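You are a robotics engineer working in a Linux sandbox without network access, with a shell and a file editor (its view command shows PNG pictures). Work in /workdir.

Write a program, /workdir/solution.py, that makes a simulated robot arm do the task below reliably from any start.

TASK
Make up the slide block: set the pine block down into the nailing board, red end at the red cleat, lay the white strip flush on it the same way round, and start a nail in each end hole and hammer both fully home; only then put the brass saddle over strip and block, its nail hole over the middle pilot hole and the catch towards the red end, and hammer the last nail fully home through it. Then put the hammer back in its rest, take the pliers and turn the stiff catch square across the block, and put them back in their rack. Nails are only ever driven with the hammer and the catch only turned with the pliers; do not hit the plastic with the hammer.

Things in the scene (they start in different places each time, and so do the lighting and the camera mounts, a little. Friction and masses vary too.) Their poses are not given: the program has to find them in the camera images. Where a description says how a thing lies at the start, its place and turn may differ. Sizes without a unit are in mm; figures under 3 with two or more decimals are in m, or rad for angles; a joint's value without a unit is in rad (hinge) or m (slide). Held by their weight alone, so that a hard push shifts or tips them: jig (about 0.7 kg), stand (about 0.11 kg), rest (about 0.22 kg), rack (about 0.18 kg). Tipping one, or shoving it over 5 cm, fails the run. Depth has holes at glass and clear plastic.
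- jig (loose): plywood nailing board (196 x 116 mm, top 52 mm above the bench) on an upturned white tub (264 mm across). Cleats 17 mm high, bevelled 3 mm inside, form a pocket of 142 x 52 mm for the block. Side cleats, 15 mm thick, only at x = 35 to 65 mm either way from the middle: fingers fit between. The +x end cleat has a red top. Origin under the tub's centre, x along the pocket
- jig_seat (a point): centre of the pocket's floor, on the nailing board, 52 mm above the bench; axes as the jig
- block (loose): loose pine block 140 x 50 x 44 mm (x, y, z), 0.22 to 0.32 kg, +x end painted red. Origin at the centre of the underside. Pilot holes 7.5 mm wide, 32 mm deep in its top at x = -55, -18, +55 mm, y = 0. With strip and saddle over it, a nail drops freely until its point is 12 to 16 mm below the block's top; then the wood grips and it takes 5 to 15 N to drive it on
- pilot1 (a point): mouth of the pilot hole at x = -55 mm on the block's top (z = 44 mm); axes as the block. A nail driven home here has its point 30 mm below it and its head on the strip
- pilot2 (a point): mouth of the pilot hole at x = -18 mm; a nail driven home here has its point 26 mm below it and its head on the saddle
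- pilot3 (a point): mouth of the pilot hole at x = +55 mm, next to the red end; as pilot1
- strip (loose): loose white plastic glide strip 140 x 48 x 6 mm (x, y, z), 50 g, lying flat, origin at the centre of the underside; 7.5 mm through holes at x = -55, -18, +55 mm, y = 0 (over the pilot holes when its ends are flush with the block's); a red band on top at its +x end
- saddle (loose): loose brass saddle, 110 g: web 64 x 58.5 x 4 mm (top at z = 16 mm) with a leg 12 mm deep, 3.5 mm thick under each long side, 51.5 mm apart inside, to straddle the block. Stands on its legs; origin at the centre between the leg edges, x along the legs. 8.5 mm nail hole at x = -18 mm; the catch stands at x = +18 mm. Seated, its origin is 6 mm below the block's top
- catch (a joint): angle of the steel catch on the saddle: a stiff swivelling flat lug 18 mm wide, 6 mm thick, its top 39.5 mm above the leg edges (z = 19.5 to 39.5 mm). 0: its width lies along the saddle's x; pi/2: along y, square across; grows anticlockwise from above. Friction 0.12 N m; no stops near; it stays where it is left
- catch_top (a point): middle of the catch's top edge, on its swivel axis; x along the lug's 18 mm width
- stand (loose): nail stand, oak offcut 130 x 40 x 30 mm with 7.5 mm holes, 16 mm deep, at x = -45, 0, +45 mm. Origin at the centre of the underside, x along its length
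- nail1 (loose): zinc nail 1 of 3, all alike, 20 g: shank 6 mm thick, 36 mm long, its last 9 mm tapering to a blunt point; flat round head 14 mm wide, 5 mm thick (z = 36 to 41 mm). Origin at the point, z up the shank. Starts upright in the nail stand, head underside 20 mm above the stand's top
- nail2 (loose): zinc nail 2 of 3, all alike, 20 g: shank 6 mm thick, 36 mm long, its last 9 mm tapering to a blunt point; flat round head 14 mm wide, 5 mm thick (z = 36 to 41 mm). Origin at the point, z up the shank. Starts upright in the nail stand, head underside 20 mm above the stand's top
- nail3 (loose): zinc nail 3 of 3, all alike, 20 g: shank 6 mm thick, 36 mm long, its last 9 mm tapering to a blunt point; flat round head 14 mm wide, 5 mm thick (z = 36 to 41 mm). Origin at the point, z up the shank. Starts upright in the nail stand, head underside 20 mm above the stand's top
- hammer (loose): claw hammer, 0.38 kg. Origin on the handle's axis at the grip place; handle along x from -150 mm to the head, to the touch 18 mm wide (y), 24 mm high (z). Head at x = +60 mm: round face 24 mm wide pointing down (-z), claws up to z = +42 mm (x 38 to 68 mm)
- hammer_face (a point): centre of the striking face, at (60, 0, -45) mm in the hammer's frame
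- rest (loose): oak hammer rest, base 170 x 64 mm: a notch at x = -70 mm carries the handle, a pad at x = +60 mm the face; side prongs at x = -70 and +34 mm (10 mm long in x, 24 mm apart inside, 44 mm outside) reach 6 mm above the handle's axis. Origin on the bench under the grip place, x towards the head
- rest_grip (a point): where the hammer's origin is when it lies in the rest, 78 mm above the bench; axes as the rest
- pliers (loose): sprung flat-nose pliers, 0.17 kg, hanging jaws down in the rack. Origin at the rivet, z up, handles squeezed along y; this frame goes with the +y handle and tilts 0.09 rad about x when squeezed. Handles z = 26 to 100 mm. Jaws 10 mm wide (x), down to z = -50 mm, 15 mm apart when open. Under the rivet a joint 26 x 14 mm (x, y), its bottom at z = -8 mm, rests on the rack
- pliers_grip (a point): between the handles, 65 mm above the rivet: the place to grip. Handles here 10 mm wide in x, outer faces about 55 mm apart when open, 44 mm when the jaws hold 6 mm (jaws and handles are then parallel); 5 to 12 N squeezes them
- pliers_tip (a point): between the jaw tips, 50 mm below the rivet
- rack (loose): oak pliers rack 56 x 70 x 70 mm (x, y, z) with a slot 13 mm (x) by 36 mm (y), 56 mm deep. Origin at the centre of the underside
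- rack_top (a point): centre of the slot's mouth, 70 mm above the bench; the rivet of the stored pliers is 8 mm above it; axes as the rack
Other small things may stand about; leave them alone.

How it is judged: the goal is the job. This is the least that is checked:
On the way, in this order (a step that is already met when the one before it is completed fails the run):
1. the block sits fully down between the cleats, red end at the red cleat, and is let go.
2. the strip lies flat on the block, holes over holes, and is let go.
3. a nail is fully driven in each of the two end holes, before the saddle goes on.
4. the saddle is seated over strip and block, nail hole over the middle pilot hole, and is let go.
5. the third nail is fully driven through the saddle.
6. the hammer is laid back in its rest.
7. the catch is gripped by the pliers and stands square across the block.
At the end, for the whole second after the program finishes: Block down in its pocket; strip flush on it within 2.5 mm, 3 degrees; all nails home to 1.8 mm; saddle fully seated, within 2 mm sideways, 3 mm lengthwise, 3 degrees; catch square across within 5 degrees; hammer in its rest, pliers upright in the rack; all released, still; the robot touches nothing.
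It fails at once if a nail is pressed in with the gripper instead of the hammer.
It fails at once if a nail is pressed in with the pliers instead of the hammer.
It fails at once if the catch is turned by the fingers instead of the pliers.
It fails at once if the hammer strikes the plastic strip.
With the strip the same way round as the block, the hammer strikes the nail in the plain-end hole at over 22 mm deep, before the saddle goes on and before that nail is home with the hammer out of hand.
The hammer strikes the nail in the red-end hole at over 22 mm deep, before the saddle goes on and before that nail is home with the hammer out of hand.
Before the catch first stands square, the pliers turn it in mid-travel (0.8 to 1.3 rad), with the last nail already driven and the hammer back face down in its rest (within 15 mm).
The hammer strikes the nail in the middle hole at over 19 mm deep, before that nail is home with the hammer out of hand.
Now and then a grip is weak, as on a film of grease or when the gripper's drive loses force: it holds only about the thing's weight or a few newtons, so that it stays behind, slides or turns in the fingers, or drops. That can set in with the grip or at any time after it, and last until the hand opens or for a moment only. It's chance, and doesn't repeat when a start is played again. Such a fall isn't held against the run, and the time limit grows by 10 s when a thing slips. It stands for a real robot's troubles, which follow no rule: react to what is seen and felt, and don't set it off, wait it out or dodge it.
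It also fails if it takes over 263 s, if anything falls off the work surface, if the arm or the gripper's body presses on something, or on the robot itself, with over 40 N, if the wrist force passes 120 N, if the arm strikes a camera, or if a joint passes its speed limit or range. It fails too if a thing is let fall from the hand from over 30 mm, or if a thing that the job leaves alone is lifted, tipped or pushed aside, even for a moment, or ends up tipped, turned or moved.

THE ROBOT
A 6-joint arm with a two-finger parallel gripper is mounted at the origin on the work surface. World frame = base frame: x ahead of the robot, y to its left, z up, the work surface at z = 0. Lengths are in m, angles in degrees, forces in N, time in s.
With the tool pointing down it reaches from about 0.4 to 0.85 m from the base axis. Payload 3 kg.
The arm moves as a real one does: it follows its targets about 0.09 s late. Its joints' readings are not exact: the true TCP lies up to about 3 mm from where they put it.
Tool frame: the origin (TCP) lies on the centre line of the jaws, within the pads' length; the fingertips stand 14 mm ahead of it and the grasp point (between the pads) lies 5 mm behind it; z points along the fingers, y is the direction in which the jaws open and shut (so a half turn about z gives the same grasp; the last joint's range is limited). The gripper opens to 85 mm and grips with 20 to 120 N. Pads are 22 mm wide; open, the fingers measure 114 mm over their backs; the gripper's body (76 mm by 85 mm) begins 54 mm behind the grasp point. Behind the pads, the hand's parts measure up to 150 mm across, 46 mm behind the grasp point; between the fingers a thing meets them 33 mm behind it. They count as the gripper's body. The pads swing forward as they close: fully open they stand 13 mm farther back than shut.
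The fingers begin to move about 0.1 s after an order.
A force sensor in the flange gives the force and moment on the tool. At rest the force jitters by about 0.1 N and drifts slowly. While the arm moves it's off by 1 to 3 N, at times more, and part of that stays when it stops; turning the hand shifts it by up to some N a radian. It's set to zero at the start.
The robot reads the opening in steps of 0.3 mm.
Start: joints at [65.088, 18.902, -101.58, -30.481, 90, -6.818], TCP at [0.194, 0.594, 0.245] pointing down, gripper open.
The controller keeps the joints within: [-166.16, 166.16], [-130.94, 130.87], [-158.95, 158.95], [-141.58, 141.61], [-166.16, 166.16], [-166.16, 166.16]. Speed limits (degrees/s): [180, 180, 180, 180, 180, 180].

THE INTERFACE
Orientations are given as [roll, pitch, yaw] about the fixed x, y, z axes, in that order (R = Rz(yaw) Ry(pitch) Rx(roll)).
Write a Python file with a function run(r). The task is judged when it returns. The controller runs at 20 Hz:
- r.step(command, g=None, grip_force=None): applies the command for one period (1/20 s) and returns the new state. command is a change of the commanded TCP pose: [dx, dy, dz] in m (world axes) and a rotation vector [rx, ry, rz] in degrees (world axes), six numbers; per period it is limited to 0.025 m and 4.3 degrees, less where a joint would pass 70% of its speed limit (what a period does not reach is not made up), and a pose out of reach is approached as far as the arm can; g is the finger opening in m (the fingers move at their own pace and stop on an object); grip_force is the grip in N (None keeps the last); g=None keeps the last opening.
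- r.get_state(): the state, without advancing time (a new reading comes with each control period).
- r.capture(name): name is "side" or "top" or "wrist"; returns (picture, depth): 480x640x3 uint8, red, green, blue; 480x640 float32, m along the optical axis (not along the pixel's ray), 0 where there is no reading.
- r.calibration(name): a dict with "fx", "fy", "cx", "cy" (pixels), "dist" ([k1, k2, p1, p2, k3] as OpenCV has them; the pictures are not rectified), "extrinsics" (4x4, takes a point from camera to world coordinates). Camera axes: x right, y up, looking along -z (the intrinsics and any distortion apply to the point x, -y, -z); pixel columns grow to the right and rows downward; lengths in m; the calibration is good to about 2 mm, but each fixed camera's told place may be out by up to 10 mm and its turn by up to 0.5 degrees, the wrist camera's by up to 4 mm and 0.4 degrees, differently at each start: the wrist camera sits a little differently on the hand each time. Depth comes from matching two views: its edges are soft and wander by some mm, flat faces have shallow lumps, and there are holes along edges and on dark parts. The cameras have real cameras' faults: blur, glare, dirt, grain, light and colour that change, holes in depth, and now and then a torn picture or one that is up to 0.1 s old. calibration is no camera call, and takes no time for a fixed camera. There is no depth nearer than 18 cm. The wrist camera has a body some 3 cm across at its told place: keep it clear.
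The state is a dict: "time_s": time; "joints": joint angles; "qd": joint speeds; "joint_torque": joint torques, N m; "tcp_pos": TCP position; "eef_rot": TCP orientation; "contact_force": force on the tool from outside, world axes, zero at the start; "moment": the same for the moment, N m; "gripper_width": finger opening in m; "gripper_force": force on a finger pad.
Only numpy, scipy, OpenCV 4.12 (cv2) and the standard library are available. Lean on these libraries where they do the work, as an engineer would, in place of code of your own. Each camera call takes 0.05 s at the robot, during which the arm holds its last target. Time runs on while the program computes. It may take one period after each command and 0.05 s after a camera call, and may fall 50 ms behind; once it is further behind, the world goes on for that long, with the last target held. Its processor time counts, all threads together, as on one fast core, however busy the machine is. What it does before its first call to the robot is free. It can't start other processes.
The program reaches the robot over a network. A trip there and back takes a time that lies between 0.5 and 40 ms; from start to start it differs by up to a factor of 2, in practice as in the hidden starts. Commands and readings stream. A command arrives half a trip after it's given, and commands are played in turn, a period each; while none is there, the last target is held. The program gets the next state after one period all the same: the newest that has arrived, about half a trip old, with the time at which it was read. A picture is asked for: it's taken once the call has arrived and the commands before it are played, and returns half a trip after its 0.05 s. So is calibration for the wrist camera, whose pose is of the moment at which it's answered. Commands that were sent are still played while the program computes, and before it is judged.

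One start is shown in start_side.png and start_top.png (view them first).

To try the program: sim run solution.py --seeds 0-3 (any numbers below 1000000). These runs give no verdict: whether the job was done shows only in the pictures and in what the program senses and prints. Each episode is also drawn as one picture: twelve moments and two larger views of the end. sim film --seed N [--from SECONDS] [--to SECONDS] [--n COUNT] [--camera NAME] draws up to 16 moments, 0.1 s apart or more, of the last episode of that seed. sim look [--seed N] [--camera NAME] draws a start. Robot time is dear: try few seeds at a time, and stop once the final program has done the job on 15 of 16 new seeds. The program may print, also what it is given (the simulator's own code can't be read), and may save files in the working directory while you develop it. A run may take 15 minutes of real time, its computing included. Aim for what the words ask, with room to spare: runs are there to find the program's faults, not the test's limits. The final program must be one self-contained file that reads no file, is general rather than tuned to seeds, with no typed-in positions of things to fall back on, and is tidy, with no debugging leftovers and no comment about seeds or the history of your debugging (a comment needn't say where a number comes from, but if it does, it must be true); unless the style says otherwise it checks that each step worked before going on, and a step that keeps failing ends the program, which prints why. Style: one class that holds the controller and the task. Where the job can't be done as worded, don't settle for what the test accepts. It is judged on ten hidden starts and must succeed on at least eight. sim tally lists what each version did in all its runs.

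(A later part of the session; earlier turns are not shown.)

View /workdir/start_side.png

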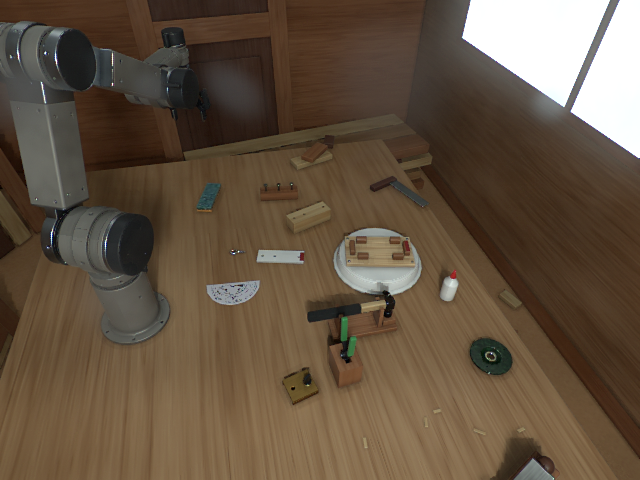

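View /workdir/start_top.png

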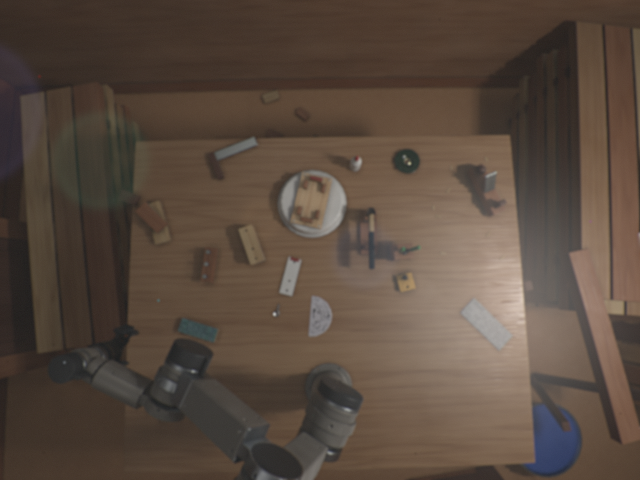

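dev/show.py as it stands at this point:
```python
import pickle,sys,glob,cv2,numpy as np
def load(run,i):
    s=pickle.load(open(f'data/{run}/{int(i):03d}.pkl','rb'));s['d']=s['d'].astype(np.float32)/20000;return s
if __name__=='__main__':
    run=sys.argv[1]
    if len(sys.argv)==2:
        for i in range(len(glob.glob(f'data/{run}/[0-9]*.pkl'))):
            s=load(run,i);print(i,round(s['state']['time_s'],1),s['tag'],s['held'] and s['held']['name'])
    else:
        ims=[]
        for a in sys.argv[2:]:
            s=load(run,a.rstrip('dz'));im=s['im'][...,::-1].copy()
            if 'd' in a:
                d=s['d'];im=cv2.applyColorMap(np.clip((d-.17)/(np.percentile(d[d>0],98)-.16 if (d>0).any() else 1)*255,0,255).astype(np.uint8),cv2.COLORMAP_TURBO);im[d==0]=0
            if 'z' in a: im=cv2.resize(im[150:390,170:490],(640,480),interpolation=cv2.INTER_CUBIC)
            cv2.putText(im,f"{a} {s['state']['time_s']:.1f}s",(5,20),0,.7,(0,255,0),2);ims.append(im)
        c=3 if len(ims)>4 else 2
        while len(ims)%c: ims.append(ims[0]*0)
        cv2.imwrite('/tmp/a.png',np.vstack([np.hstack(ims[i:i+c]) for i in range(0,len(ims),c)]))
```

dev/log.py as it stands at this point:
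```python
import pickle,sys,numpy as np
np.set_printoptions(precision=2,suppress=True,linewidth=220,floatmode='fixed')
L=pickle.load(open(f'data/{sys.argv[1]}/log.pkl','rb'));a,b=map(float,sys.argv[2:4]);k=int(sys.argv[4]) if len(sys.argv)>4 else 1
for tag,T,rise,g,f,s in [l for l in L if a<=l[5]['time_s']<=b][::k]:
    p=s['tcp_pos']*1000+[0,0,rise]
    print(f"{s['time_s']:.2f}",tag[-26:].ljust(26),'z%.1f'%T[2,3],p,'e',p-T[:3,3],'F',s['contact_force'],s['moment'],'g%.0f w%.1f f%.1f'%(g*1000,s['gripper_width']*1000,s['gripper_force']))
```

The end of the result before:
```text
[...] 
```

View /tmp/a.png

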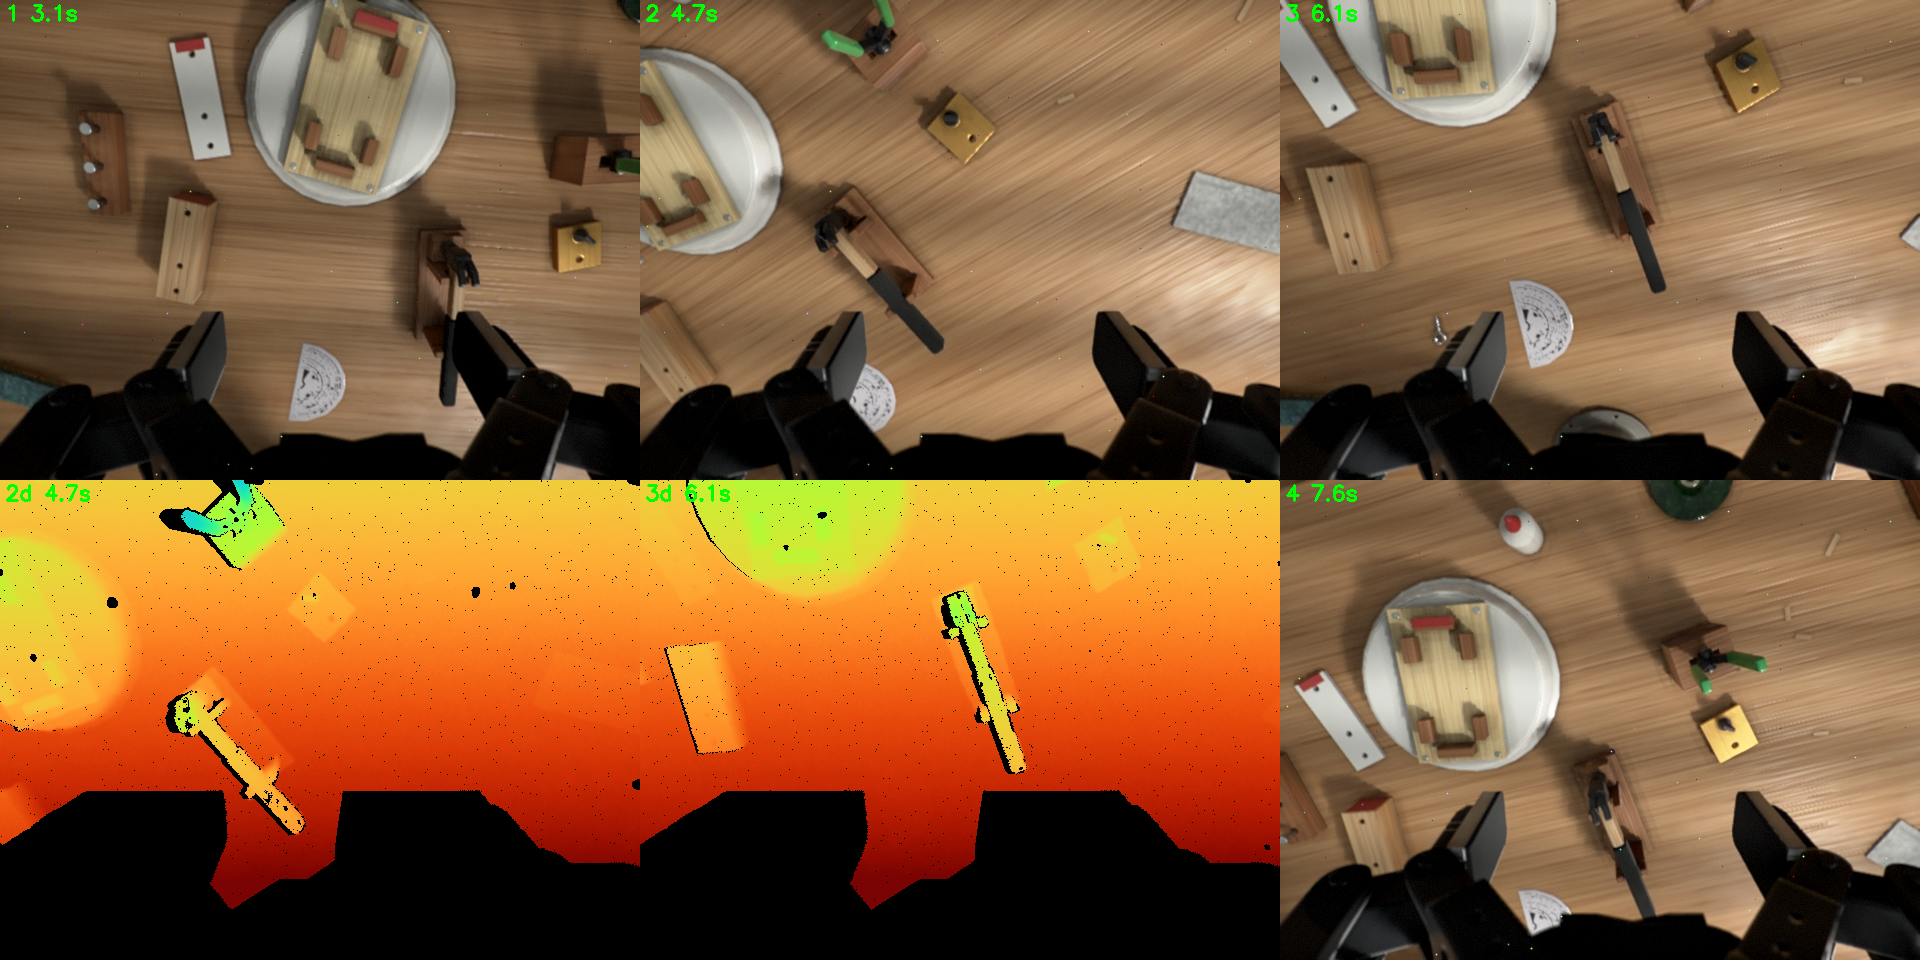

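```bash
cd /workdir && python3 dev/show.py s10 18z 18dz 21dz 14 15 45 46 48 49z
```

View /tmp/a.png

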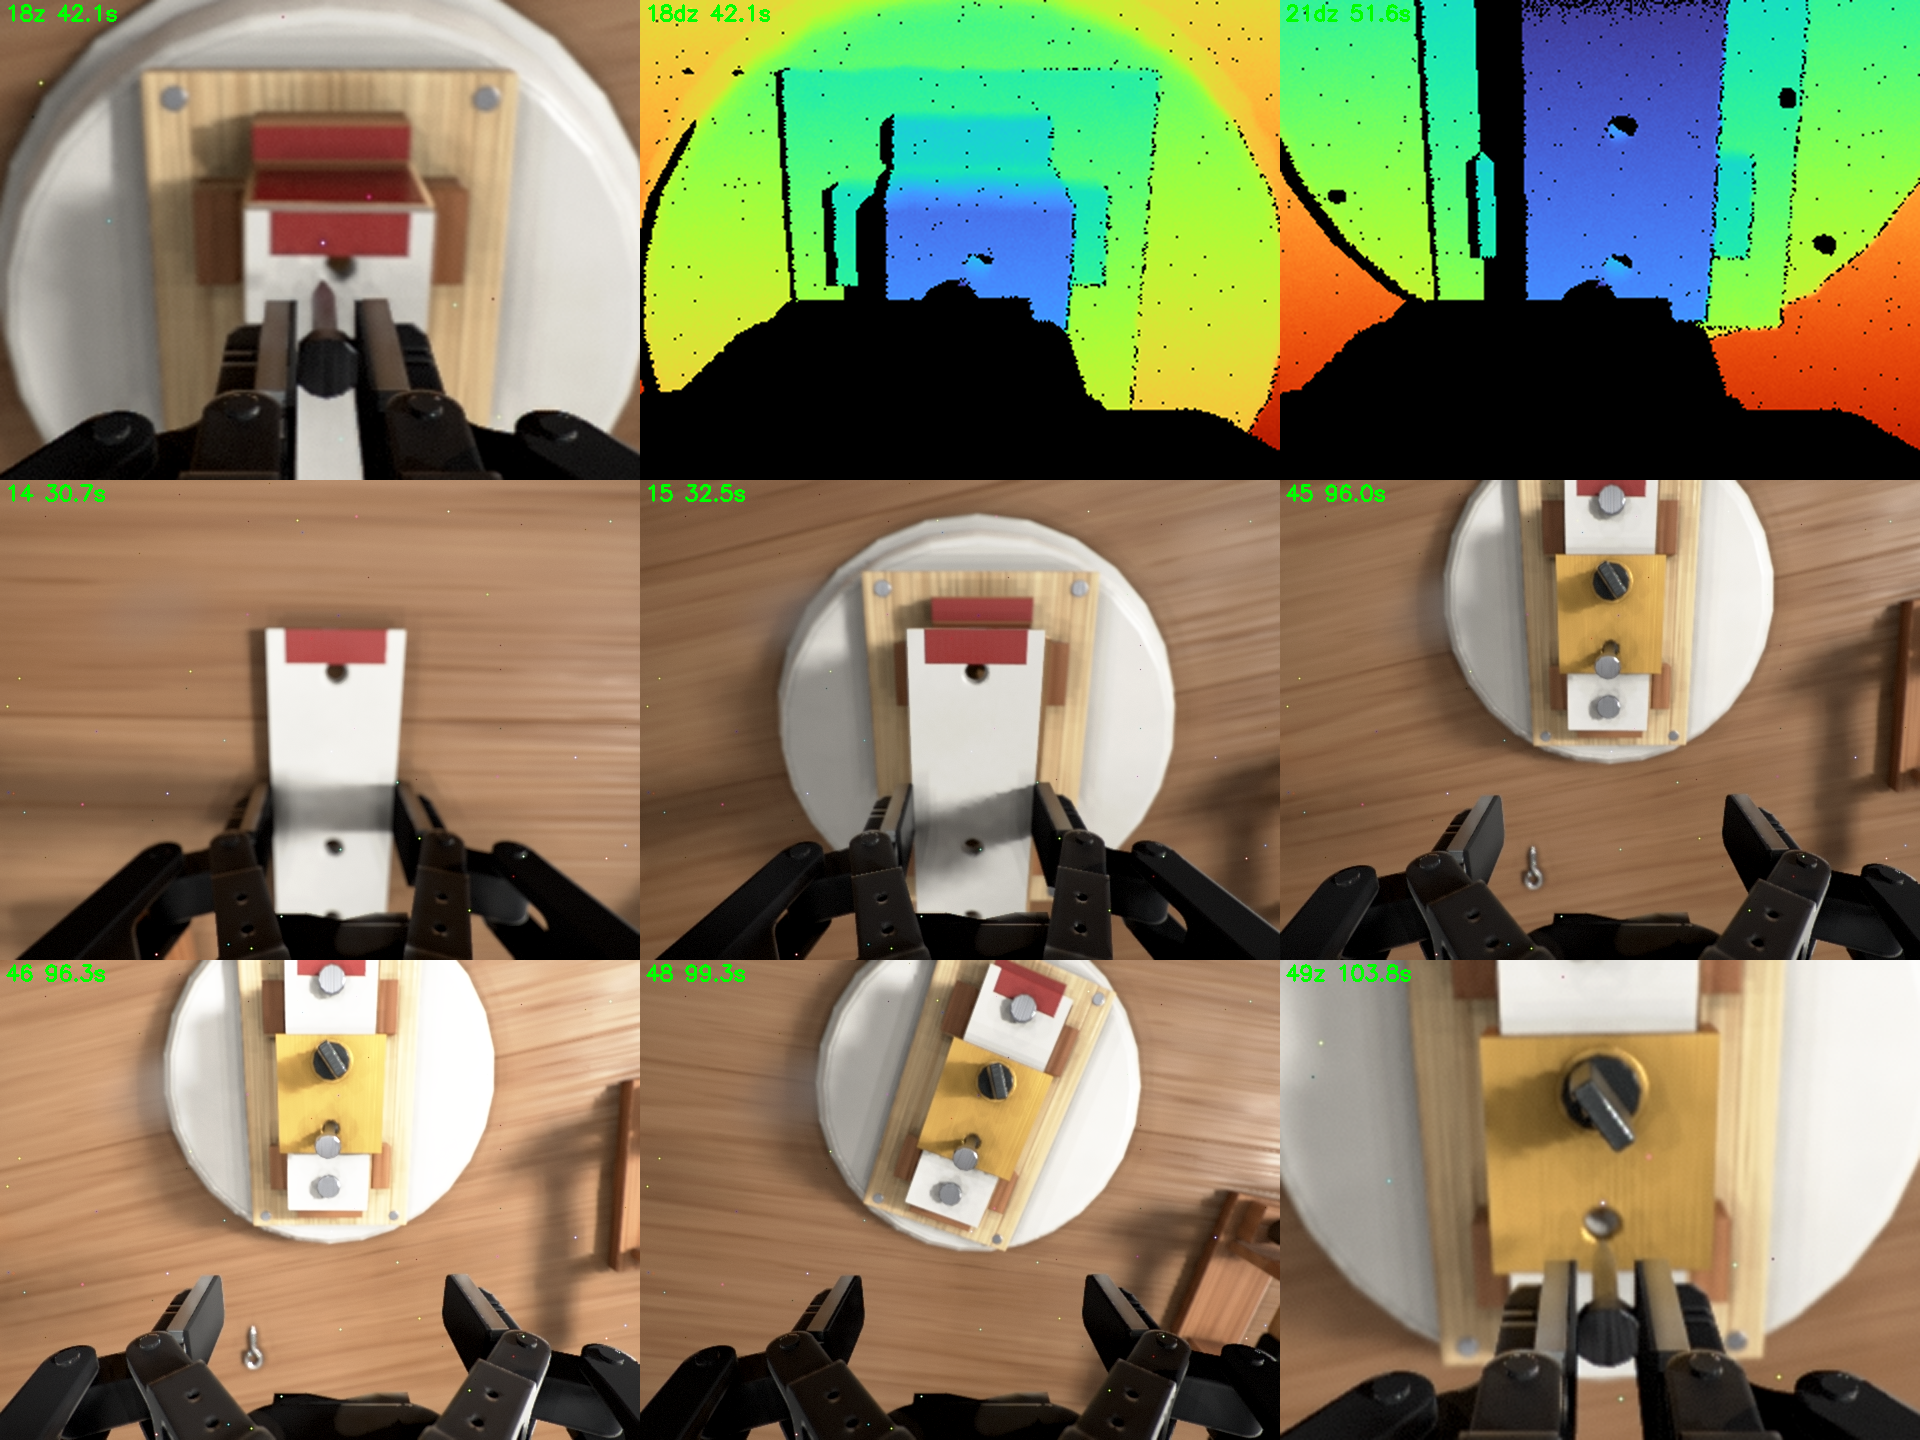

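```bash
cd /workdir && cat > dev/tw.py <<'E'
import pickle,sys,numpy as np
np.set_printoptions(precision=3,suppress=True,linewidth=220,floatmode='fixed')
L=pickle.load(open(f'data/{sys.argv[1]}/log.pkl','rb'));a,b=map(float,sys.argv[2:4])
for tag,T,rise,g,f,s in [l for l in L if a<=l[5]['time_s']<=b][::int(sys.argv[4])]:
    print(f"{s['time_s']:.2f}",tag[-16:].ljust(16),'yaw cmd %.1f meas %.1f'%(np.degrees(np.arctan2(T[1,0],T[0,0])),s['eef_rot'][2]),'F',np.round(s['contact_force'],1),'M',s['moment'],'g%.0f w%.1f f%.1f'%(g*1000,s['gripper_width']*1000,s['gripper_force']))
E
python3 dev/tw.py s10 133.2 137 2;python3 dev/tw.py s10 139.8 142.2 2; python3 dev/log.py s10 60.9 64.3 1
```

```bash
cd /workdir && python3 dev/log.py s11 27.3 29.6 1;  python3 dev/show.py s10 60z 63z 65z 62
```

View /tmp/a.png

```text
133.22 catch/twist/feel yaw cmd 20.3 meas 20.3 F [ 0.200  1.900 -1.400] M [-0.046  0.017 -0.006] g54 w54.1 f4.6
133.32 catch/twist/feel yaw cmd 20.3 meas 20.3 F [ 0.600  1.200 -1.100] M [-0.050  0.018  0.025] g54 w54.1 f4.6
133.42 catch/twist/feel yaw cmd 20.3 meas 20.3 F [ 1.200  1.400 -0.700] M [-0.047  0.045  0.039] g54 w54.1 f4.6
133.52 catch/twist/feel yaw cmd 20.3 meas 20.3 F [ 2.000  1.700 -0.800] M [-0.054  0.031  0.046] g54 w54.1 f4.6
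133.62 catch/twist/feel yaw cmd 20.3 meas 20.3 F [ 1.200  1.600 -2.100] M [-0.030  0.029  0.035] g54 w54.1 f4.6
133.72 catch/twist/feel yaw cmd 20.3 meas 20.3 F [ 1.100  1.400 -1.900] M [-0.032  0.014  0.024] g54 w54.1 f4.6
133.82 ch/twist/fingers yaw cmd 20.3 meas 20.3 F [ 1.300  1.300 -1.700] M [-0.041  0.022  0.028] g21 w54.1 f4.6
133.92 ch/twist/fingers yaw cmd 20.3 meas 20.3 F [ 1.500  1.300 -1.900] M [-0.034  0.011  0.024] g21 w47.0 f6.3
134.02 ch/twist/fingers yaw cmd 20.3 meas 20.3 F [-2.400  2.200 14.800] M [0.217 1.220 0.114] g21 w40.8 f48.8
134.12 tch/twist/follow yaw cmd 21.4 meas 20.3 F [-2.500  2.600 15.000] M [0.192 1.222 0.124] g21 w40.8 f48.8
134.22 tch/twist/follow yaw cmd 24.3 meas 21.1 F [-2.900  2.600 15.600] M [0.242 1.240 0.025] g21 w40.8 f48.7
134.32 tch/twist/follow yaw cmd 28.9 meas 23.5 F [-1.800  1.800 15.100] M [ 0.297  1.085 -0.113] g21 w40.8 f48.7
134.42 tch/twist/follow yaw cmd 34.6 meas 27.6 F [-4.200  3.500 16.100] M [ 0.481  1.249 -0.118] g21 w40.8 f48.7
134.52 tch/twist/follow yaw cmd 41.2 meas 32.9 F [-3.800  3.300 15.400] M [ 0.549  1.298 -0.121] g21 w40.8 f48.7
134.62 tch/twist/follow yaw cmd 48.2 meas 39.2 F [-1.300  2.700  5.800] M [-0.080  0.729 -0.101] g21 w40.5 f49.8
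134.72 tch/twist/follow yaw cmd 55.2 meas 46.1 F [-2.300  1.900  5.000] M [ 0.159  1.064 -0.085] g21 w40.5 f49.9
134.82 tch/twist/follow yaw cmd 62.1 meas 53.1 F [1.000 0.300 1.400] M [ 0.101 -0.142 -0.134] g21 w40.5 f51.1
134.92 tch/twist/follow yaw cmd 68.2 meas 60.0 F [-0.400  0.400  4.100] M [ 0.165  0.053 -0.141] g21 w40.5 f51.3
135.02 tch/twist/follow yaw cmd 73.4 meas 66.3 F [-0.600  1.200  5.200] M [ 0.232  0.219 -0.143] g21 w40.5 f51.6
135.12 tch/twist/follow yaw cmd 77.2 meas 71.7 F [-1.700  0.700  7.600] M [ 0.245  0.319 -0.157] g21 w40.5 f51.8
135.22 tch/twist/follow yaw cmd 79.3 meas 75.8 F [-1.200  0.400  8.700] M [ 0.259  0.434 -0.155] g21 w40.5 f52.0
135.32 turn_catch/twist yaw cmd 79.6 meas 78.3 F [-2.000  0.300  9.600] M [ 0.251  0.500 -0.164] g21 w40.5 f52.1
135.42 turn_catch/twist yaw cmd 79.6 meas 79.1 F [-1.800 -0.400  9.500] M [ 0.276  0.519 -0.148] g21 w40.5 f52.1
135.52 turn_catch/twist yaw cmd 79.6 meas 79.2 F [-1.600 -0.300  9.600] M [ 0.276  0.520 -0.151] g21 w40.5 f52.1
135.62 ch/twist/fingers yaw cmd 79.6 meas 79.2 F [-1.700 -0.100  9.300] M [ 0.256  0.506 -0.148] g54 w40.5 f52.1
135.72 ch/twist/fingers yaw cmd 79.6 meas 79.2 F [-0.400 -0.400  0.900] M [ 0.231  0.223 -0.137] g54 w41.0 f42.2
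135.82 ch/twist/fingers yaw cmd 79.6 meas 79.3 F [ 0.100 -0.900 -1.200] M [ 0.005  0.011 -0.017] g54 w53.6 f4.7
135.92 lift/move/follow yaw cmd 79.6 meas 79.4 F [ 0.200 -0.800 -1.500] M [ 0.008 -0.015 -0.012] g54 w54.1 f4.6
136.02 lift/move/follow yaw cmd 79.6 meas 79.5 F [-0.600 -0.100 -2.700] M [ 0.028  0.078 -0.015] g54 w54.1 f4.6
136.12 lift/move/follow yaw cmd 79.6 meas 79.5 F [ 0.100 -0.200 -3.000] M [ 0.018 -0.007 -0.022] g54 w54.1 f4.6
136.22 lift/move/follow yaw cmd 79.6 meas 79.5 F [-0.300 -0.400 -1.200] M [ 0.018 -0.013 -0.008] g54 w54.1 f4.6
136.32 turn_catch/twist yaw cmd 79.6 meas 79.5 F [-0.100 -0.500 -0.900] M [ 0.014 -0.020 -0.028] g54 w54.1 f4.6
136.42 ch/twist/fingers yaw cmd 79.6 meas 79.5 F [-0.000 -0.800 -2.000] M [ 0.023  0.021 -0.007] g21 w54.1 f4.6
136.52 ch/twist/fingers yaw cmd 79.6 meas 79.6 F [ 0.300 -0.800 -2.300] M [ 0.016 -0.022 -0.029] g21 w47.0 f6.3
136.62 ch/twist/fingers yaw cmd 79.6 meas 79.6 F [ 0.100 -0.800 -2.100] M [ 0.017  0.022 -0.016] g21 w33.9 f43.4
136.72 lift/move/follow yaw cmd 79.6 meas 79.6 F [ 0.100 -1.100 -2.000] M [ 0.019 -0.007 -0.026] g21 w33.9 f43.3
136.82 lift/move/follow yaw cmd 79.6 meas 79.6 F [ 0.300 -0.900 -3.400] M [ 0.042  0.018 -0.012] g21 w33.9 f43.3
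136.92 wing_over/follow yaw cmd 79.6 meas 79.6 F [ 0.900 -0.600 -0.100] M [ 0.009 -0.101 -0.017] g21 w33.9 f43.3
139.82 catch/twist/feel yaw cmd 74.8 meas 74.8 F [-0.300 -0.400 -0.900] M [-0.024 -0.013 -0.009] g54 w54.1 f4.6
139.92 catch/twist/feel yaw cmd 74.8 meas 74.8 F [ 0.100 -0.900 -1.100] M [-0.019 -0.027 -0.008] g54 w54.1 f4.6
140.02 catch/twist/feel yaw cmd 74.8 meas 74.8 F [-0.100 -0.200 -1.400] M [-0.025 -0.014 -0.015] g54 w54.1 f4.6
140.12 ch/twist/fingers yaw cmd 74.8 meas 74.8 F [-0.200 -0.400 -1.200] M [ 0.019 -0.020 -0.026] g21 w54.1 f4.6
140.22 ch/twist/fingers yaw cmd 74.8 meas 74.8 F [-0.000 -0.400 -1.700] M [-0.017 -0.033 -0.010] g21 w53.6 f4.7
140.32 ch/twist/fingers yaw cmd 74.8 meas 74.8 F [-8.000  1.800 29.300] M [0.458 2.394 0.100] g21 w41.0 f48.0
140.42 tch/twist/follow yaw cmd 75.2 meas 74.8 F [-7.100  0.800 21.800] M [0.221 2.074 0.052] g21 w40.8 f48.1
140.52 tch/twist/follow yaw cmd 77.6 meas 74.9 F [-7.300  0.600 21.800] M [0.226 2.091 0.020] g21 w40.8 f48.0
140.62 tch/twist/follow yaw cmd 80.6 meas 76.9 F [-7.500  0.200 21.500] M [ 0.224  2.242 -0.144] g21 w40.8 f48.0
140.72 tch/twist/follow yaw cmd 82.0 meas 79.6 F [-6.400 -0.200 21.500] M [ 0.137  1.854 -0.151] g21 w40.8 f47.9
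140.82 turn_catch/twist yaw cmd 82.0 meas 81.4 F [-3.600 -0.000  7.600] M [ 0.067  0.906 -0.116] g21 w40.5 f49.6
140.92 turn_catch/twist yaw cmd 82.0 meas 81.7 F [-3.800 -0.500  6.900] M [ 0.066  0.903 -0.147] g21 w40.5 f49.7
141.02 turn_catch/twist yaw cmd 82.0 meas 81.7 F [-3.600 -0.300  6.300] M [ 0.071  0.892 -0.144] g21 w40.5 f49.7
141.12 ch/twist/fingers yaw cmd 82.0 meas 81.7 F [-3.700 -0.200  6.600] M [ 0.072  0.894 -0.141] g54 w40.5 f49.7
141.22 ch/twist/fingers yaw cmd 82.0 meas 81.7 F [-0.900 -0.800 -1.000] M [-0.016  0.028 -0.030] g54 w47.6 f5.9
141.32 ch/twist/fingers yaw cmd 82.0 meas 81.8 F [-0.600 -0.500 -1.300] M [-0.012 -0.010 -0.041] g54 w53.9 f4.6
141.42 lift/move/follow yaw cmd 82.0 meas 81.9 F [-0.500 -0.400 -1.500] M [-0.015 -0.014 -0.038] g54 w54.1 f4.6
141.52 lift/move/follow yaw cmd 82.0 meas 82.0 F [-0.000 -0.100 -2.300] M [ 0.003 -0.037 -0.020] g54 w54.1 f4.6
141.62 lift/move/follow yaw cmd 82.0 meas 82.0 F [-1.000 -0.200 -1.800] M [-0.007 -0.006 -0.034] g54 w54.1 f4.6
141.72 turn_catch/twist yaw cmd 82.0 meas 82.0 F [-0.300 -1.100 -0.300] M [ 0.015 -0.021 -0.025] g54 w54.1 f4.6
141.82 ch/twist/fingers yaw cmd 82.0 meas 82.0 F [-0.300 -0.800 -1.300] M [ 0.015 -0.020 -0.035] g21 w54.1 f4.6
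141.92 ch/twist/fingers yaw cmd 82.0 meas 82.0 F [-0.300 -1.000 -2.000] M [ 0.015 -0.025 -0.037] g21 w53.6 f4.7
142.02 ch/twist/fingers yaw cmd 82.0 meas 82.0 F [-0.400 -0.800 -2.000] M [ 0.013 -0.014 -0.020] g21 w39.6 f12.6
142.12 ch/twist/fingers yaw cmd 82.0 meas 82.0 F [-0.400 -1.000 -1.600] M [ 0.010 -0.008 -0.044] g21 w33.9 f43.3
60.93 ls/drive/swing_over/follow z177.3 [ 438.94 -136.51  178.17] e [-24.05 -43.13   0.83] F [ 2.00  1.26 -3.70] [-0.10  0.18  0.00] g4 w16.0 f107.2
60.98 ls/drive/swing_over/follow z177.7 [ 448.86 -120.24  178.86] e [-22.94 -45.86   1.17] F [ 0.85  0.55 -3.30] [-0.10  0.16 -0.02] g4 w16.0 f107.2
61.03 ls/drive/swing_over/follow z178.0 [ 458.54 -102.72  179.52] e [-21.20 -47.76   1.53] F [ 1.63  0.69 -4.24] [-0.06  0.15  0.01] g4 w16.0 f107.2
61.08 ls/drive/swing_over/follow z178.2 [467.68 -84.27 180.11] e [-19.00 -48.74   1.87] F [ 1.23  1.27 -2.08] [-0.03  0.13 -0.00] g4 w16.0 f107.2
61.13 ls/drive/swing_over/follow z178.4 [476.04 -65.17 180.62] e [-16.51 -48.61   2.17] F [ 1.73  2.61 -3.55] [-0.03  0.13  0.01] g4 w16.0 f107.2
61.18 ls/drive/swing_over/follow z178.6 [483.48 -45.82 181.04] e [-13.86 -47.29   2.45] F [ 3.99  1.62 -3.58] [0.03 0.12 0.01] g4 w16.0 f107.2
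61.23 ls/drive/swing_over/follow z178.7 [489.84 -26.66 181.35] e [-11.24 -44.75   2.66] F [ 3.23  2.28 -2.90] [0.01 0.12 0.01] g4 w16.0 f107.2
61.28 ls/drive/swing_over/follow z178.8 [495.16  -8.22 181.62] e [ -8.73 -40.99   2.86] F [ 3.94  2.85 -2.28] [0.04 0.15 0.01] g4 w16.0 f107.2
61.33 ls/drive/swing_over/follow z178.8 [499.41   9.17 181.83] e [ -6.46 -35.84   3.04] F [ 3.78  1.86 -3.50] [0.09 0.15 0.04] g4 w16.0 f107.2
61.38 ls/drive/swing_over/follow z178.8 [502.67  24.87 182.00] e [ -4.49 -29.46   3.18] F [ 2.99  2.70 -3.59] [0.11 0.14 0.01] g4 w16.0 f107.2
61.43 ls/drive/swing_over/follow z178.8 [505.00  38.29 182.08] e [ -2.89 -21.96   3.26] F [ 2.00  3.08 -3.67] [0.13 0.16 0.01] g4 w16.0 f107.2
61.48 ls/drive/swing_over/follow z178.8 [506.62  49.06 182.14] e [ -1.51 -13.26   3.32] F [ 2.64  2.83 -4.87] [0.18 0.15 0.02] g4 w16.0 f107.2
61.53 attempt/hammer_nails/drive z178.8 [507.64  56.66 182.22] e [-0.49 -5.66  3.40] F [ 1.94  3.23 -4.16] [0.20 0.17 0.03] g4 w16.0 f107.2
61.58 attempt/hammer_nails/drive z178.8 [508.10  60.83 182.03] e [-0.03 -1.49  3.21] F [ 2.26  2.68 -3.63] [0.16 0.17 0.02] g4 w16.0 f107.2
61.73 er_nails/drive/move/follow z173.4 [508.21  62.59 180.59] e [0.09 0.27 7.22] F [ 2.07  1.08 -3.97] [0.01 0.20 0.01] g4 w16.0 f107.2
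61.77 er_nails/drive/move/follow z163.3 [508.02  62.61 179.50] e [-0.10  0.29 16.24] F [ 2.51  1.64 -1.40] [-0.02  0.12 -0.00] g4 w16.0 f107.3
61.83 er_nails/drive/move/follow z157.8 [508.34  62.60 175.95] e [ 0.21  0.28 18.13] F [ 2.62  2.14 -1.63] [ 0.02  0.19 -0.00] g4 w16.0 f107.3
61.88 attempt/hammer_nails/drive z157.8 [508.91  62.58 169.48] e [ 0.78  0.26 11.66] F [ 3.43  1.73 -2.87] [-0.02  0.17  0.01] g4 w16.0 f107.3
61.92 attempt/hammer_nails/drive z157.8 [508.84  62.60 163.10] e [0.71 0.28 5.28] F [ 3.59  1.73 -5.68] [0.00 0.22 0.01] g4 w16.0 f107.3
61.98 attempt/hammer_nails/drive z157.8 [508.97  62.56 160.36] e [0.84 0.24 2.54] F [2.26 1.27 2.49] [-0.20 -0.07 -0.01] g4 w16.0 f107.9
62.02 er_nails/drive/move/follow z160.5 [509.35  62.57 159.92] e [ 1.22  0.25 -0.55] F [2.26 1.84 3.59] [-0.19 -0.12 -0.01] g4 w16.0 f108.0
62.08 er_nails/drive/move/follow z166.3 [509.38  62.56 159.85] e [ 1.26  0.24 -6.47] F [2.66 1.88 4.03] [-0.15 -0.13 -0.01] g4 w16.0 f107.9
62.12 er_nails/drive/move/follow z172.2 [508.85  62.58 160.91] e [  0.72   0.26 -11.25] F [ 1.51  1.97 -4.93] [-0.05  0.27 -0.02] g4 w16.0 f107.4
62.17 er_nails/drive/move/follow z174.8 [507.80  62.60 163.84] e [ -0.33   0.28 -10.98] F [ 2.14  1.90 -4.50] [0.00 0.26 0.01] g4 w16.0 f107.4
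62.23 attempt/hammer_nails/drive z174.8 [507.48  62.60 168.25] e [-0.65  0.28 -6.57] F [ 2.66  1.67 -3.74] [ 0.00  0.16 -0.00] g4 w16.0 f107.4
62.27 attempt/hammer_nails/drive z174.8 [507.49  62.60 171.72] e [-0.64  0.28 -3.10] F [ 2.75  2.28 -2.74] [-0.01  0.17 -0.02] g4 w16.0 f107.4
62.42 er_nails/drive/move/follow z169.4 [507.72  62.59 174.26] e [-0.41  0.27  4.88] F [ 1.82  2.13 -4.46] [-0.00  0.17 -0.01] g4 w16.0 f107.4
62.47 er_nails/drive/move/follow z159.3 [507.77  62.61 174.37] e [-0.36  0.29 15.11] F [ 0.71  2.08 -4.85] [-0.03  0.38 -0.02] g4 w16.0 f107.4
62.52 er_nails/drive/move/follow z153.8 [508.47  62.59 171.65] e [ 0.34  0.27 17.83] F [ 2.33  2.90 -0.88] [-0.01  0.11 -0.01] g4 w16.0 f107.4
62.57 attempt/hammer_nails/drive z153.8 [508.85  62.58 164.96] e [ 0.72  0.26 11.14] F [ 2.68  2.19 -3.43] [-0.02  0.18 -0.01] g4 w16.0 f107.4
62.62 attempt/hammer_nails/drive z153.8 [508.84  62.57 158.94] e [0.72 0.24 5.12] F [2.00 1.40 3.32] [-0.31 -0.26 -0.03] g4 w16.0 f108.4
62.67 attempt/hammer_nails/drive z153.8 [509.35  62.54 156.91] e [1.22 0.22 3.09] F [1.63 2.14 2.14] [-0.14  0.17 -0.01] g4 w16.0 f108.2
62.72 er_nails/drive/move/follow z156.6 [509.20  62.57 155.91] e [ 1.07  0.24 -0.71] F [1.76 2.16 2.24] [-0.20  0.09 -0.02] g4 w16.0 f108.3
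62.77 er_nails/drive/move/follow z162.8 [509.17  62.57 155.76] e [ 1.04  0.25 -7.02] F [3.06 1.47 2.01] [-0.20  0.05 -0.03] g4 w16.0 f108.1
62.82 er_nails/drive/move/follow z168.9 [508.70  62.54 156.92] e [  0.58   0.22 -12.01] F [ 2.70  1.33 -5.24] [-0.06  0.21  0.01] g4 w16.0 f107.3
62.87 er_nails/drive/move/follow z171.7 [507.83  62.56 160.29] e [ -0.30   0.23 -11.45] F [ 3.42  2.29 -5.15] [0.01 0.24 0.02] g4 w16.0 f107.3
62.92 attempt/hammer_nails/drive z171.7 [507.54  62.58 165.09] e [-0.59  0.26 -6.65] F [ 2.69  2.09 -3.74] [-0.00  0.18  0.01] g4 w16.0 f107.3
62.97 attempt/hammer_nails/drive z171.7 [507.55  62.60 168.79] e [-0.58  0.28 -2.95] F [ 2.49  2.05 -3.25] [-0.00  0.17  0.02] g4 w16.0 f107.3
63.12 er_nails/drive/move/follow z166.3 [507.75  62.57 171.32] e [-0.38  0.25  5.03] F [ 2.21  1.93 -4.33] [ 0.00  0.19 -0.02] g4 w16.0 f107.3
63.17 er_nails/drive/move/follow z156.2 [507.81  62.57 171.40] e [-0.32  0.25 15.22] F [ 0.92  1.81 -4.29] [-0.02  0.38  0.01] g4 w16.0 f107.3
63.22 er_nails/drive/move/follow z150.7 [508.47  62.59 168.58] e [ 0.34  0.27 17.85] F [ 2.87  1.24 -0.75] [-0.03  0.08 -0.01] g4 w16.0 f107.4
63.27 attempt/hammer_nails/drive z150.7 [508.83  62.58 161.84] e [ 0.70  0.26 11.10] F [ 2.70  3.33 -3.76] [-0.01  0.19  0.00] g4 w16.0 f107.3
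63.32 attempt/hammer_nails/drive z150.7 [508.77  62.57 155.79] e [0.64 0.25 5.05] F [ 0.24  1.47 -1.84] [-0.14  0.38 -0.02] g4 w16.0 f107.8
63.37 attempt/hammer_nails/drive z150.7 [509.26  62.55 153.75] e [1.13 0.23 3.02] F [-1.17  0.75  4.95] [-0.43  0.48 -0.12] g4 w16.0 f108.5
63.42 er_nails/drive/move/follow z153.9 [509.37  62.53 153.08] e [ 1.25  0.21 -0.85] F [-1.59  0.59  7.06] [-0.49  0.57 -0.12] g4 w16.0 f108.8
63.47 er_nails/drive/move/follow z161.0 [509.39  62.54 153.02] e [ 1.26  0.22 -7.97] F [-0.58  0.60  6.64] [-0.53  0.50 -0.15] g4 w16.0 f108.6
63.52 er_nails/drive/move/follow z168.0 [508.94  62.39 154.55] e [  0.81   0.07 -13.48] F [ 3.15  1.36 -5.69] [-0.08  0.18 -0.01] g4 w16.0 f107.3
63.57 er_nails/drive/move/follow z171.2 [508.22  62.38 158.66] e [  0.09   0.06 -12.58] F [ 3.13  1.21 -4.89] [-0.04  0.22 -0.02] g4 w16.0 f107.3
63.62 attempt/hammer_nails/drive z171.2 [508.01  62.39 164.28] e [-0.12  0.07 -6.95] F [ 2.46  1.53 -3.35] [ 0.01  0.16 -0.01] g4 w16.0 f107.4
63.67 attempt/hammer_nails/drive z171.2 [508.01  62.38 168.53] e [-0.12  0.06 -2.70] F [ 2.64  2.45 -1.98] [-0.03  0.17 -0.00] g4 w16.0 f107.4
63.82 er_nails/drive/move/follow z165.8 [507.95  62.41 171.03] e [-0.17  0.09  5.24] F [ 2.29  1.94 -3.93] [-0.02  0.19  0.00] g4 w16.0 f107.4
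63.87 er_nails/drive/move/follow z155.7 [508.00  62.39 171.09] e [-0.13  0.07 15.41] F [ 1.08  1.97 -3.36] [-0.03  0.37 -0.01] g4 w16.0 f107.4
63.92 er_nails/drive/move/follow z150.2 [508.57  62.53 168.15] e [ 0.44  0.21 17.91] F [ 3.00  2.67 -0.93] [0.02 0.12 0.01] g4 w16.0 f107.5
63.97 attempt/hammer_nails/drive z150.2 [508.95  62.54 161.43] e [ 0.83  0.22 11.20] F [ 2.03  0.88 -4.03] [0.00 0.18 0.02] g4 w16.0 f107.4
64.02 attempt/hammer_nails/drive z150.2 [508.86  62.51 155.31] e [0.73 0.19 5.08] F [ 2.67  0.51 -5.45] [-0.02  0.25  0.03] g4 w16.0 f107.4
64.07 attempt/hammer_nails/drive z150.2 [509.03  62.51 152.91] e [0.90 0.19 2.67] F [-0.73  1.07  4.89] [-0.31  0.44 -0.07] g4 w16.0 f108.4
64.12 ils/drive/lift/move/follow z153.7 [509.41  62.49 152.57] e [ 1.28  0.17 -1.11] F [-1.74  0.81  6.47] [-0.42  0.66 -0.12] g4 w16.0 f108.7
64.17 ils/drive/lift/move/follow z161.2 [509.46  62.47 152.52] e [ 1.33  0.15 -8.71] F [-1.15  0.99  6.73] [-0.42  0.63 -0.12] g4 w16.0 f108.6
64.22 ils/drive/lift/move/follow z168.8 [508.86  62.40 154.02] e [  0.74   0.08 -14.78] F [ 2.79  1.85 -5.46] [-0.05  0.18  0.00] g4 w16.0 f107.3
64.27 ils/drive/lift/move/follow z172.2 [508.07  62.45 158.43] e [ -0.05   0.13 -13.80] F [ 2.24  1.44 -6.00] [ 0.02  0.19 -0.00] g4 w16.0 f107.3
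```

```text
27.30 rip/pick/grasp/move/follow z21.4 [676.35 171.22  26.83] e [-2.64  3.02  5.40] F [-2.09  1.87 -0.20] [-0.01 -0.04  0.03] g61 w61.0 f0.0
27.35 rip/pick/grasp/move/follow z17.9 [677.44 170.81  24.88] e [-1.56  2.62  7.02] F [-2.36  2.46  0.42] [-0.00 -0.03  0.03] g61 w61.0 f0.0
27.40 rip/pick/grasp/move/follow z16.2 [678.19 170.38  22.63] e [-0.81  2.19  6.38] F [-2.03  2.42  0.71] [-0.00 -0.03  0.03] g61 w61.0 f0.0
27.45 ce_strip/pick/grasp/settle z16.2 [678.43 169.90  19.62] e [-0.56  1.71  3.38] F [-1.65  2.82 -0.15] [-0.02 -0.02  0.02] g61 w61.0 f0.0
27.50 ce_strip/pick/grasp/settle z16.2 [678.35 169.44  17.11] e [-0.64  1.25  0.87] F [-1.79  1.86 -0.40] [-0.02 -0.00  0.02] g61 w61.0 f0.0
27.55 ce_strip/pick/grasp/settle z16.2 [678.40 169.08  16.11] e [-0.59  0.89 -0.13] F [-2.21  2.20 -0.47] [-0.00 -0.01  0.03] g61 w61.0 f0.0
27.60 ce_strip/pick/grasp/settle z16.2 [678.62 168.79  16.02] e [-0.37  0.60 -0.22] F [-2.13  1.48 -0.06] [-0.01 -0.02  0.02] g61 w61.0 f0.0
27.65 ce_strip/pick/grasp/settle z16.2 [678.85 168.59  16.18] e [-0.14  0.40 -0.07] F [-2.22  1.57  0.23] [-0.01 -0.02  0.02] g61 w61.0 f0.0
27.70 ce_strip/pick/grasp/settle z16.2 [678.94 168.42  16.24] e [-0.06  0.23 -0.00] F [-2.05  1.79  0.26] [-0.00 -0.03  0.02] g61 w61.0 f0.0
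27.75 ce_strip/pick/grasp/settle z16.2 [678.96 168.30  16.23] e [-0.04  0.11 -0.01] F [-2.21  1.83  0.30] [-0.01 -0.01  0.04] g61 w61.0 f0.0
27.80 lace_strip/pick/grasp/feel z15.2 [678.99 168.22  16.23] e [-0.00  0.03  0.99] F [-2.19  1.85  0.20] [-0.03 -0.01  0.02] g61 w61.0 f0.0
27.85 lace_strip/pick/grasp/feel z14.2 [679.07 168.23  16.32] e [0.07 0.04 2.08] F [-2.34  1.83 -0.09] [-0.01  0.02  0.02] g61 w61.0 f0.0
27.90 lace_strip/pick/grasp/feel z13.2 [679.02 168.15  15.76] e [ 0.03 -0.04  2.52] F [-2.10  2.01  0.83] [-0.01 -0.02  0.02] g61 w61.0 f0.0
27.95 lace_strip/pick/grasp/feel z12.2 [678.85 168.14  14.69] e [-0.14 -0.06  2.45] F [-2.54  2.11  0.33] [ 0.01 -0.02  0.03] g61 w61.0 f0.0
28.00 lace_strip/pick/grasp/feel z12.2 [678.79 168.13  13.56] e [-0.21 -0.06  1.32] F [-2.45  2.62  0.25] [-0.02 -0.01  0.04] g61 w61.0 f0.0
28.05 lace_strip/pick/grasp/feel z12.2 [679.05 168.14  12.86] e [ 0.05 -0.05  0.61] F [-2.48  2.31  0.40] [-0.00 -0.02  0.02] g61 w61.0 f0.0
28.10 lace_strip/pick/grasp/feel z12.2 [679.08 168.14  12.42] e [ 0.08 -0.06  0.18] F [-2.30  2.35  1.10] [-0.01 -0.01  0.02] g61 w61.0 f0.0
28.15 e_strip/pick/grasp/fingers z12.2 [679.07 168.13  12.28] e [ 0.08 -0.06  0.04] F [-2.52  2.34  0.66] [-0.01 -0.01  0.03] g34 w61.0 f0.0
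28.20 e_strip/pick/grasp/fingers z12.2 [679.07 168.17  12.27] e [ 0.08 -0.03  0.03] F [-2.40  2.35  0.80] [ 0.00 -0.02  0.03] g34 w61.0 f0.0
28.25 e_strip/pick/grasp/fingers z12.2 [679.10 168.16  12.31] e [ 0.11 -0.03  0.07] F [-1.98  2.41  0.70] [-0.00 -0.02  0.02] g34 w60.4 f0.0
28.30 e_strip/pick/grasp/fingers z12.2 [679.09 168.15  12.28] e [ 0.10 -0.04  0.04] F [-2.35  2.21  1.11] [-0.02 -0.02  0.04] g34 w53.9 f0.0
28.35 e_strip/pick/grasp/fingers z12.2 [679.17 168.16  12.40] e [ 0.18 -0.04  0.16] F [-10.11   2.27  21.51] [-0.12  1.51  0.01] g34 w47.0 f30.1
28.40 e_strip/pick/grasp/fingers z12.2 [679.35 168.22  12.57] e [0.35 0.03 0.33] F [-2.14  2.42  3.26] [-0.08 -0.07  0.02] g34 w46.7 f30.9
28.55 wing_over/lift/move/follow z14.4 [679.33 168.19  12.52] e [ 0.34 -0.00 -1.86] F [-2.41  2.36  2.39] [-0.04 -0.04  0.03] g34 w46.7 f30.9
28.60 wing_over/lift/move/follow z20.3 [679.34 168.18  12.54] e [ 0.34 -0.01 -7.77] F [-2.28  2.38  0.23] [-0.02 -0.03  0.03] g34 w47.0 f26.5
28.65 wing_over/lift/move/follow z29.3 [679.34 168.21  13.76] e [  0.34   0.02 -15.49] F [-2.19  2.60 -1.23] [-0.01 -0.04  0.03] g34 w47.9 f5.2
28.70 wing_over/lift/move/follow z40.5 [678.70 168.10  17.61] e [ -0.30  -0.09 -22.87] F [-1.69  2.42 -1.71] [ 0.03 -0.02  0.03] g34 w47.9 f0.9
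28.75 wing_over/lift/move/follow z53.2 [678.34 168.04  24.43] e [ -0.66  -0.15 -28.78] F [-2.39  2.10 -1.69] [-0.02 -0.00  0.03] g34 w40.2 f0.0
28.80 ck/search/lift/move/follow z55.6 [678.80 168.12  34.33] e [ -0.19  -0.07 -21.27] F [-2.08  1.64 -0.88] [-0.02  0.00  0.03] g34 w34.5 f0.0
28.85 ck/search/lift/move/follow z62.0 [679.66 168.23  45.63] e [  0.67   0.04 -16.40] F [-1.83  1.45  1.77] [ 0.00 -0.02  0.01] g34 w33.9 f0.0
28.90 ck/search/lift/move/follow z71.4 [680.31 168.34  53.36] e [  1.32   0.14 -17.99] F [-1.42  1.58  1.32] [-0.00 -0.03  0.03] g34 w33.9 f0.0
28.95 ck/search/lift/move/follow z82.4 [679.99 168.30  59.23] e [  1.00   0.11 -23.16] F [-1.18  1.91 -1.11] [-0.00 -0.03  0.02] g34 w33.9 f0.0
29.00 ck/search/lift/move/follow z94.0 [679.54 168.22  66.60] e [  0.54   0.03 -27.42] F [-1.89  2.32 -0.44] [-0.01 -0.01  0.02] g34 w33.9 f0.0
29.05 ck/search/lift/move/follow z105.1 [679.19 168.18  75.96] e [  0.19  -0.01 -29.10] F [-3.01  2.60 -1.18] [-0.04  0.04  0.03] g34 w33.9 f0.0
29.10 ck/search/lift/move/follow z114.4 [679.22 168.16  86.76] e [  0.22  -0.03 -27.61] F [-2.00  2.97 -0.98] [-0.02 -0.01  0.04] g34 w33.9 f0.0
29.15 ck/search/lift/move/follow z120.8 [679.30 168.17  97.79] e [  0.31  -0.02 -23.02] F [-2.45  3.29  0.47] [-0.02 -0.02  0.04] g34 w33.9 f0.0
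29.20 ck/search/lift/move/follow z123.2 [679.25 168.16 107.62] e [  0.25  -0.03 -15.58] F [-1.61  2.55  1.20] [-0.00 -0.03  0.03] g34 w33.9 f0.0
29.25 h/travel/swing_over/follow z125.3 [679.11 168.14 115.10] e [ -0.01  -0.04 -10.19] F [-1.72  1.76  1.41] [-0.01 -0.01  0.02] g85 w33.9 f0.0
29.30 h/travel/swing_over/follow z131.2 [678.96 168.16 119.67] e [ -0.45  -0.01 -11.49] F [-1.76  2.75  0.29] [-0.02 -0.01  0.02] g85 w33.9 f0.0
29.35 h/travel/swing_over/follow z140.3 [678.78 168.09 122.64] e [ -0.94  -0.04 -17.64] F [-2.04  2.45 -0.94] [-0.01 -0.02  0.04] g85 w34.5 f0.0
29.40 h/travel/swing_over/follow z152.1 [678.67 168.06 126.95] e [ -1.18   0.03 -25.14] F [-2.04  2.01 -1.93] [-0.02 -0.02  0.03] g85 w41.0 f0.0
29.45 h/travel/swing_over/follow z166.0 [678.77 168.08 134.18] e [ -0.83   0.22 -31.83] F [-1.30  2.64 -1.52] [-0.02 -0.02  0.03] g85 w48.5 f0.0
29.50 h/travel/swing_over/follow z181.5 [678.93 168.14 144.35] e [  0.11   0.53 -37.13] F [-2.08  2.21 -0.94] [-0.01 -0.00  0.03] g85 w55.9 f0.0
29.55 h/travel/swing_over/follow z197.9 [678.84 168.12 156.90] e [  1.41   0.85 -41.00] F [-1.92  2.10 -0.43] [-0.00 -0.03  0.03] g85 w63.3 f0.0
29.60 h/travel/swing_over/follow z214.7 [678.38 168.03 171.40] e [  2.98   1.20 -43.25] F [-1.66  1.44 -1.26] [ 0.00 -0.04  0.02] g85 w70.1 f0.0
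```

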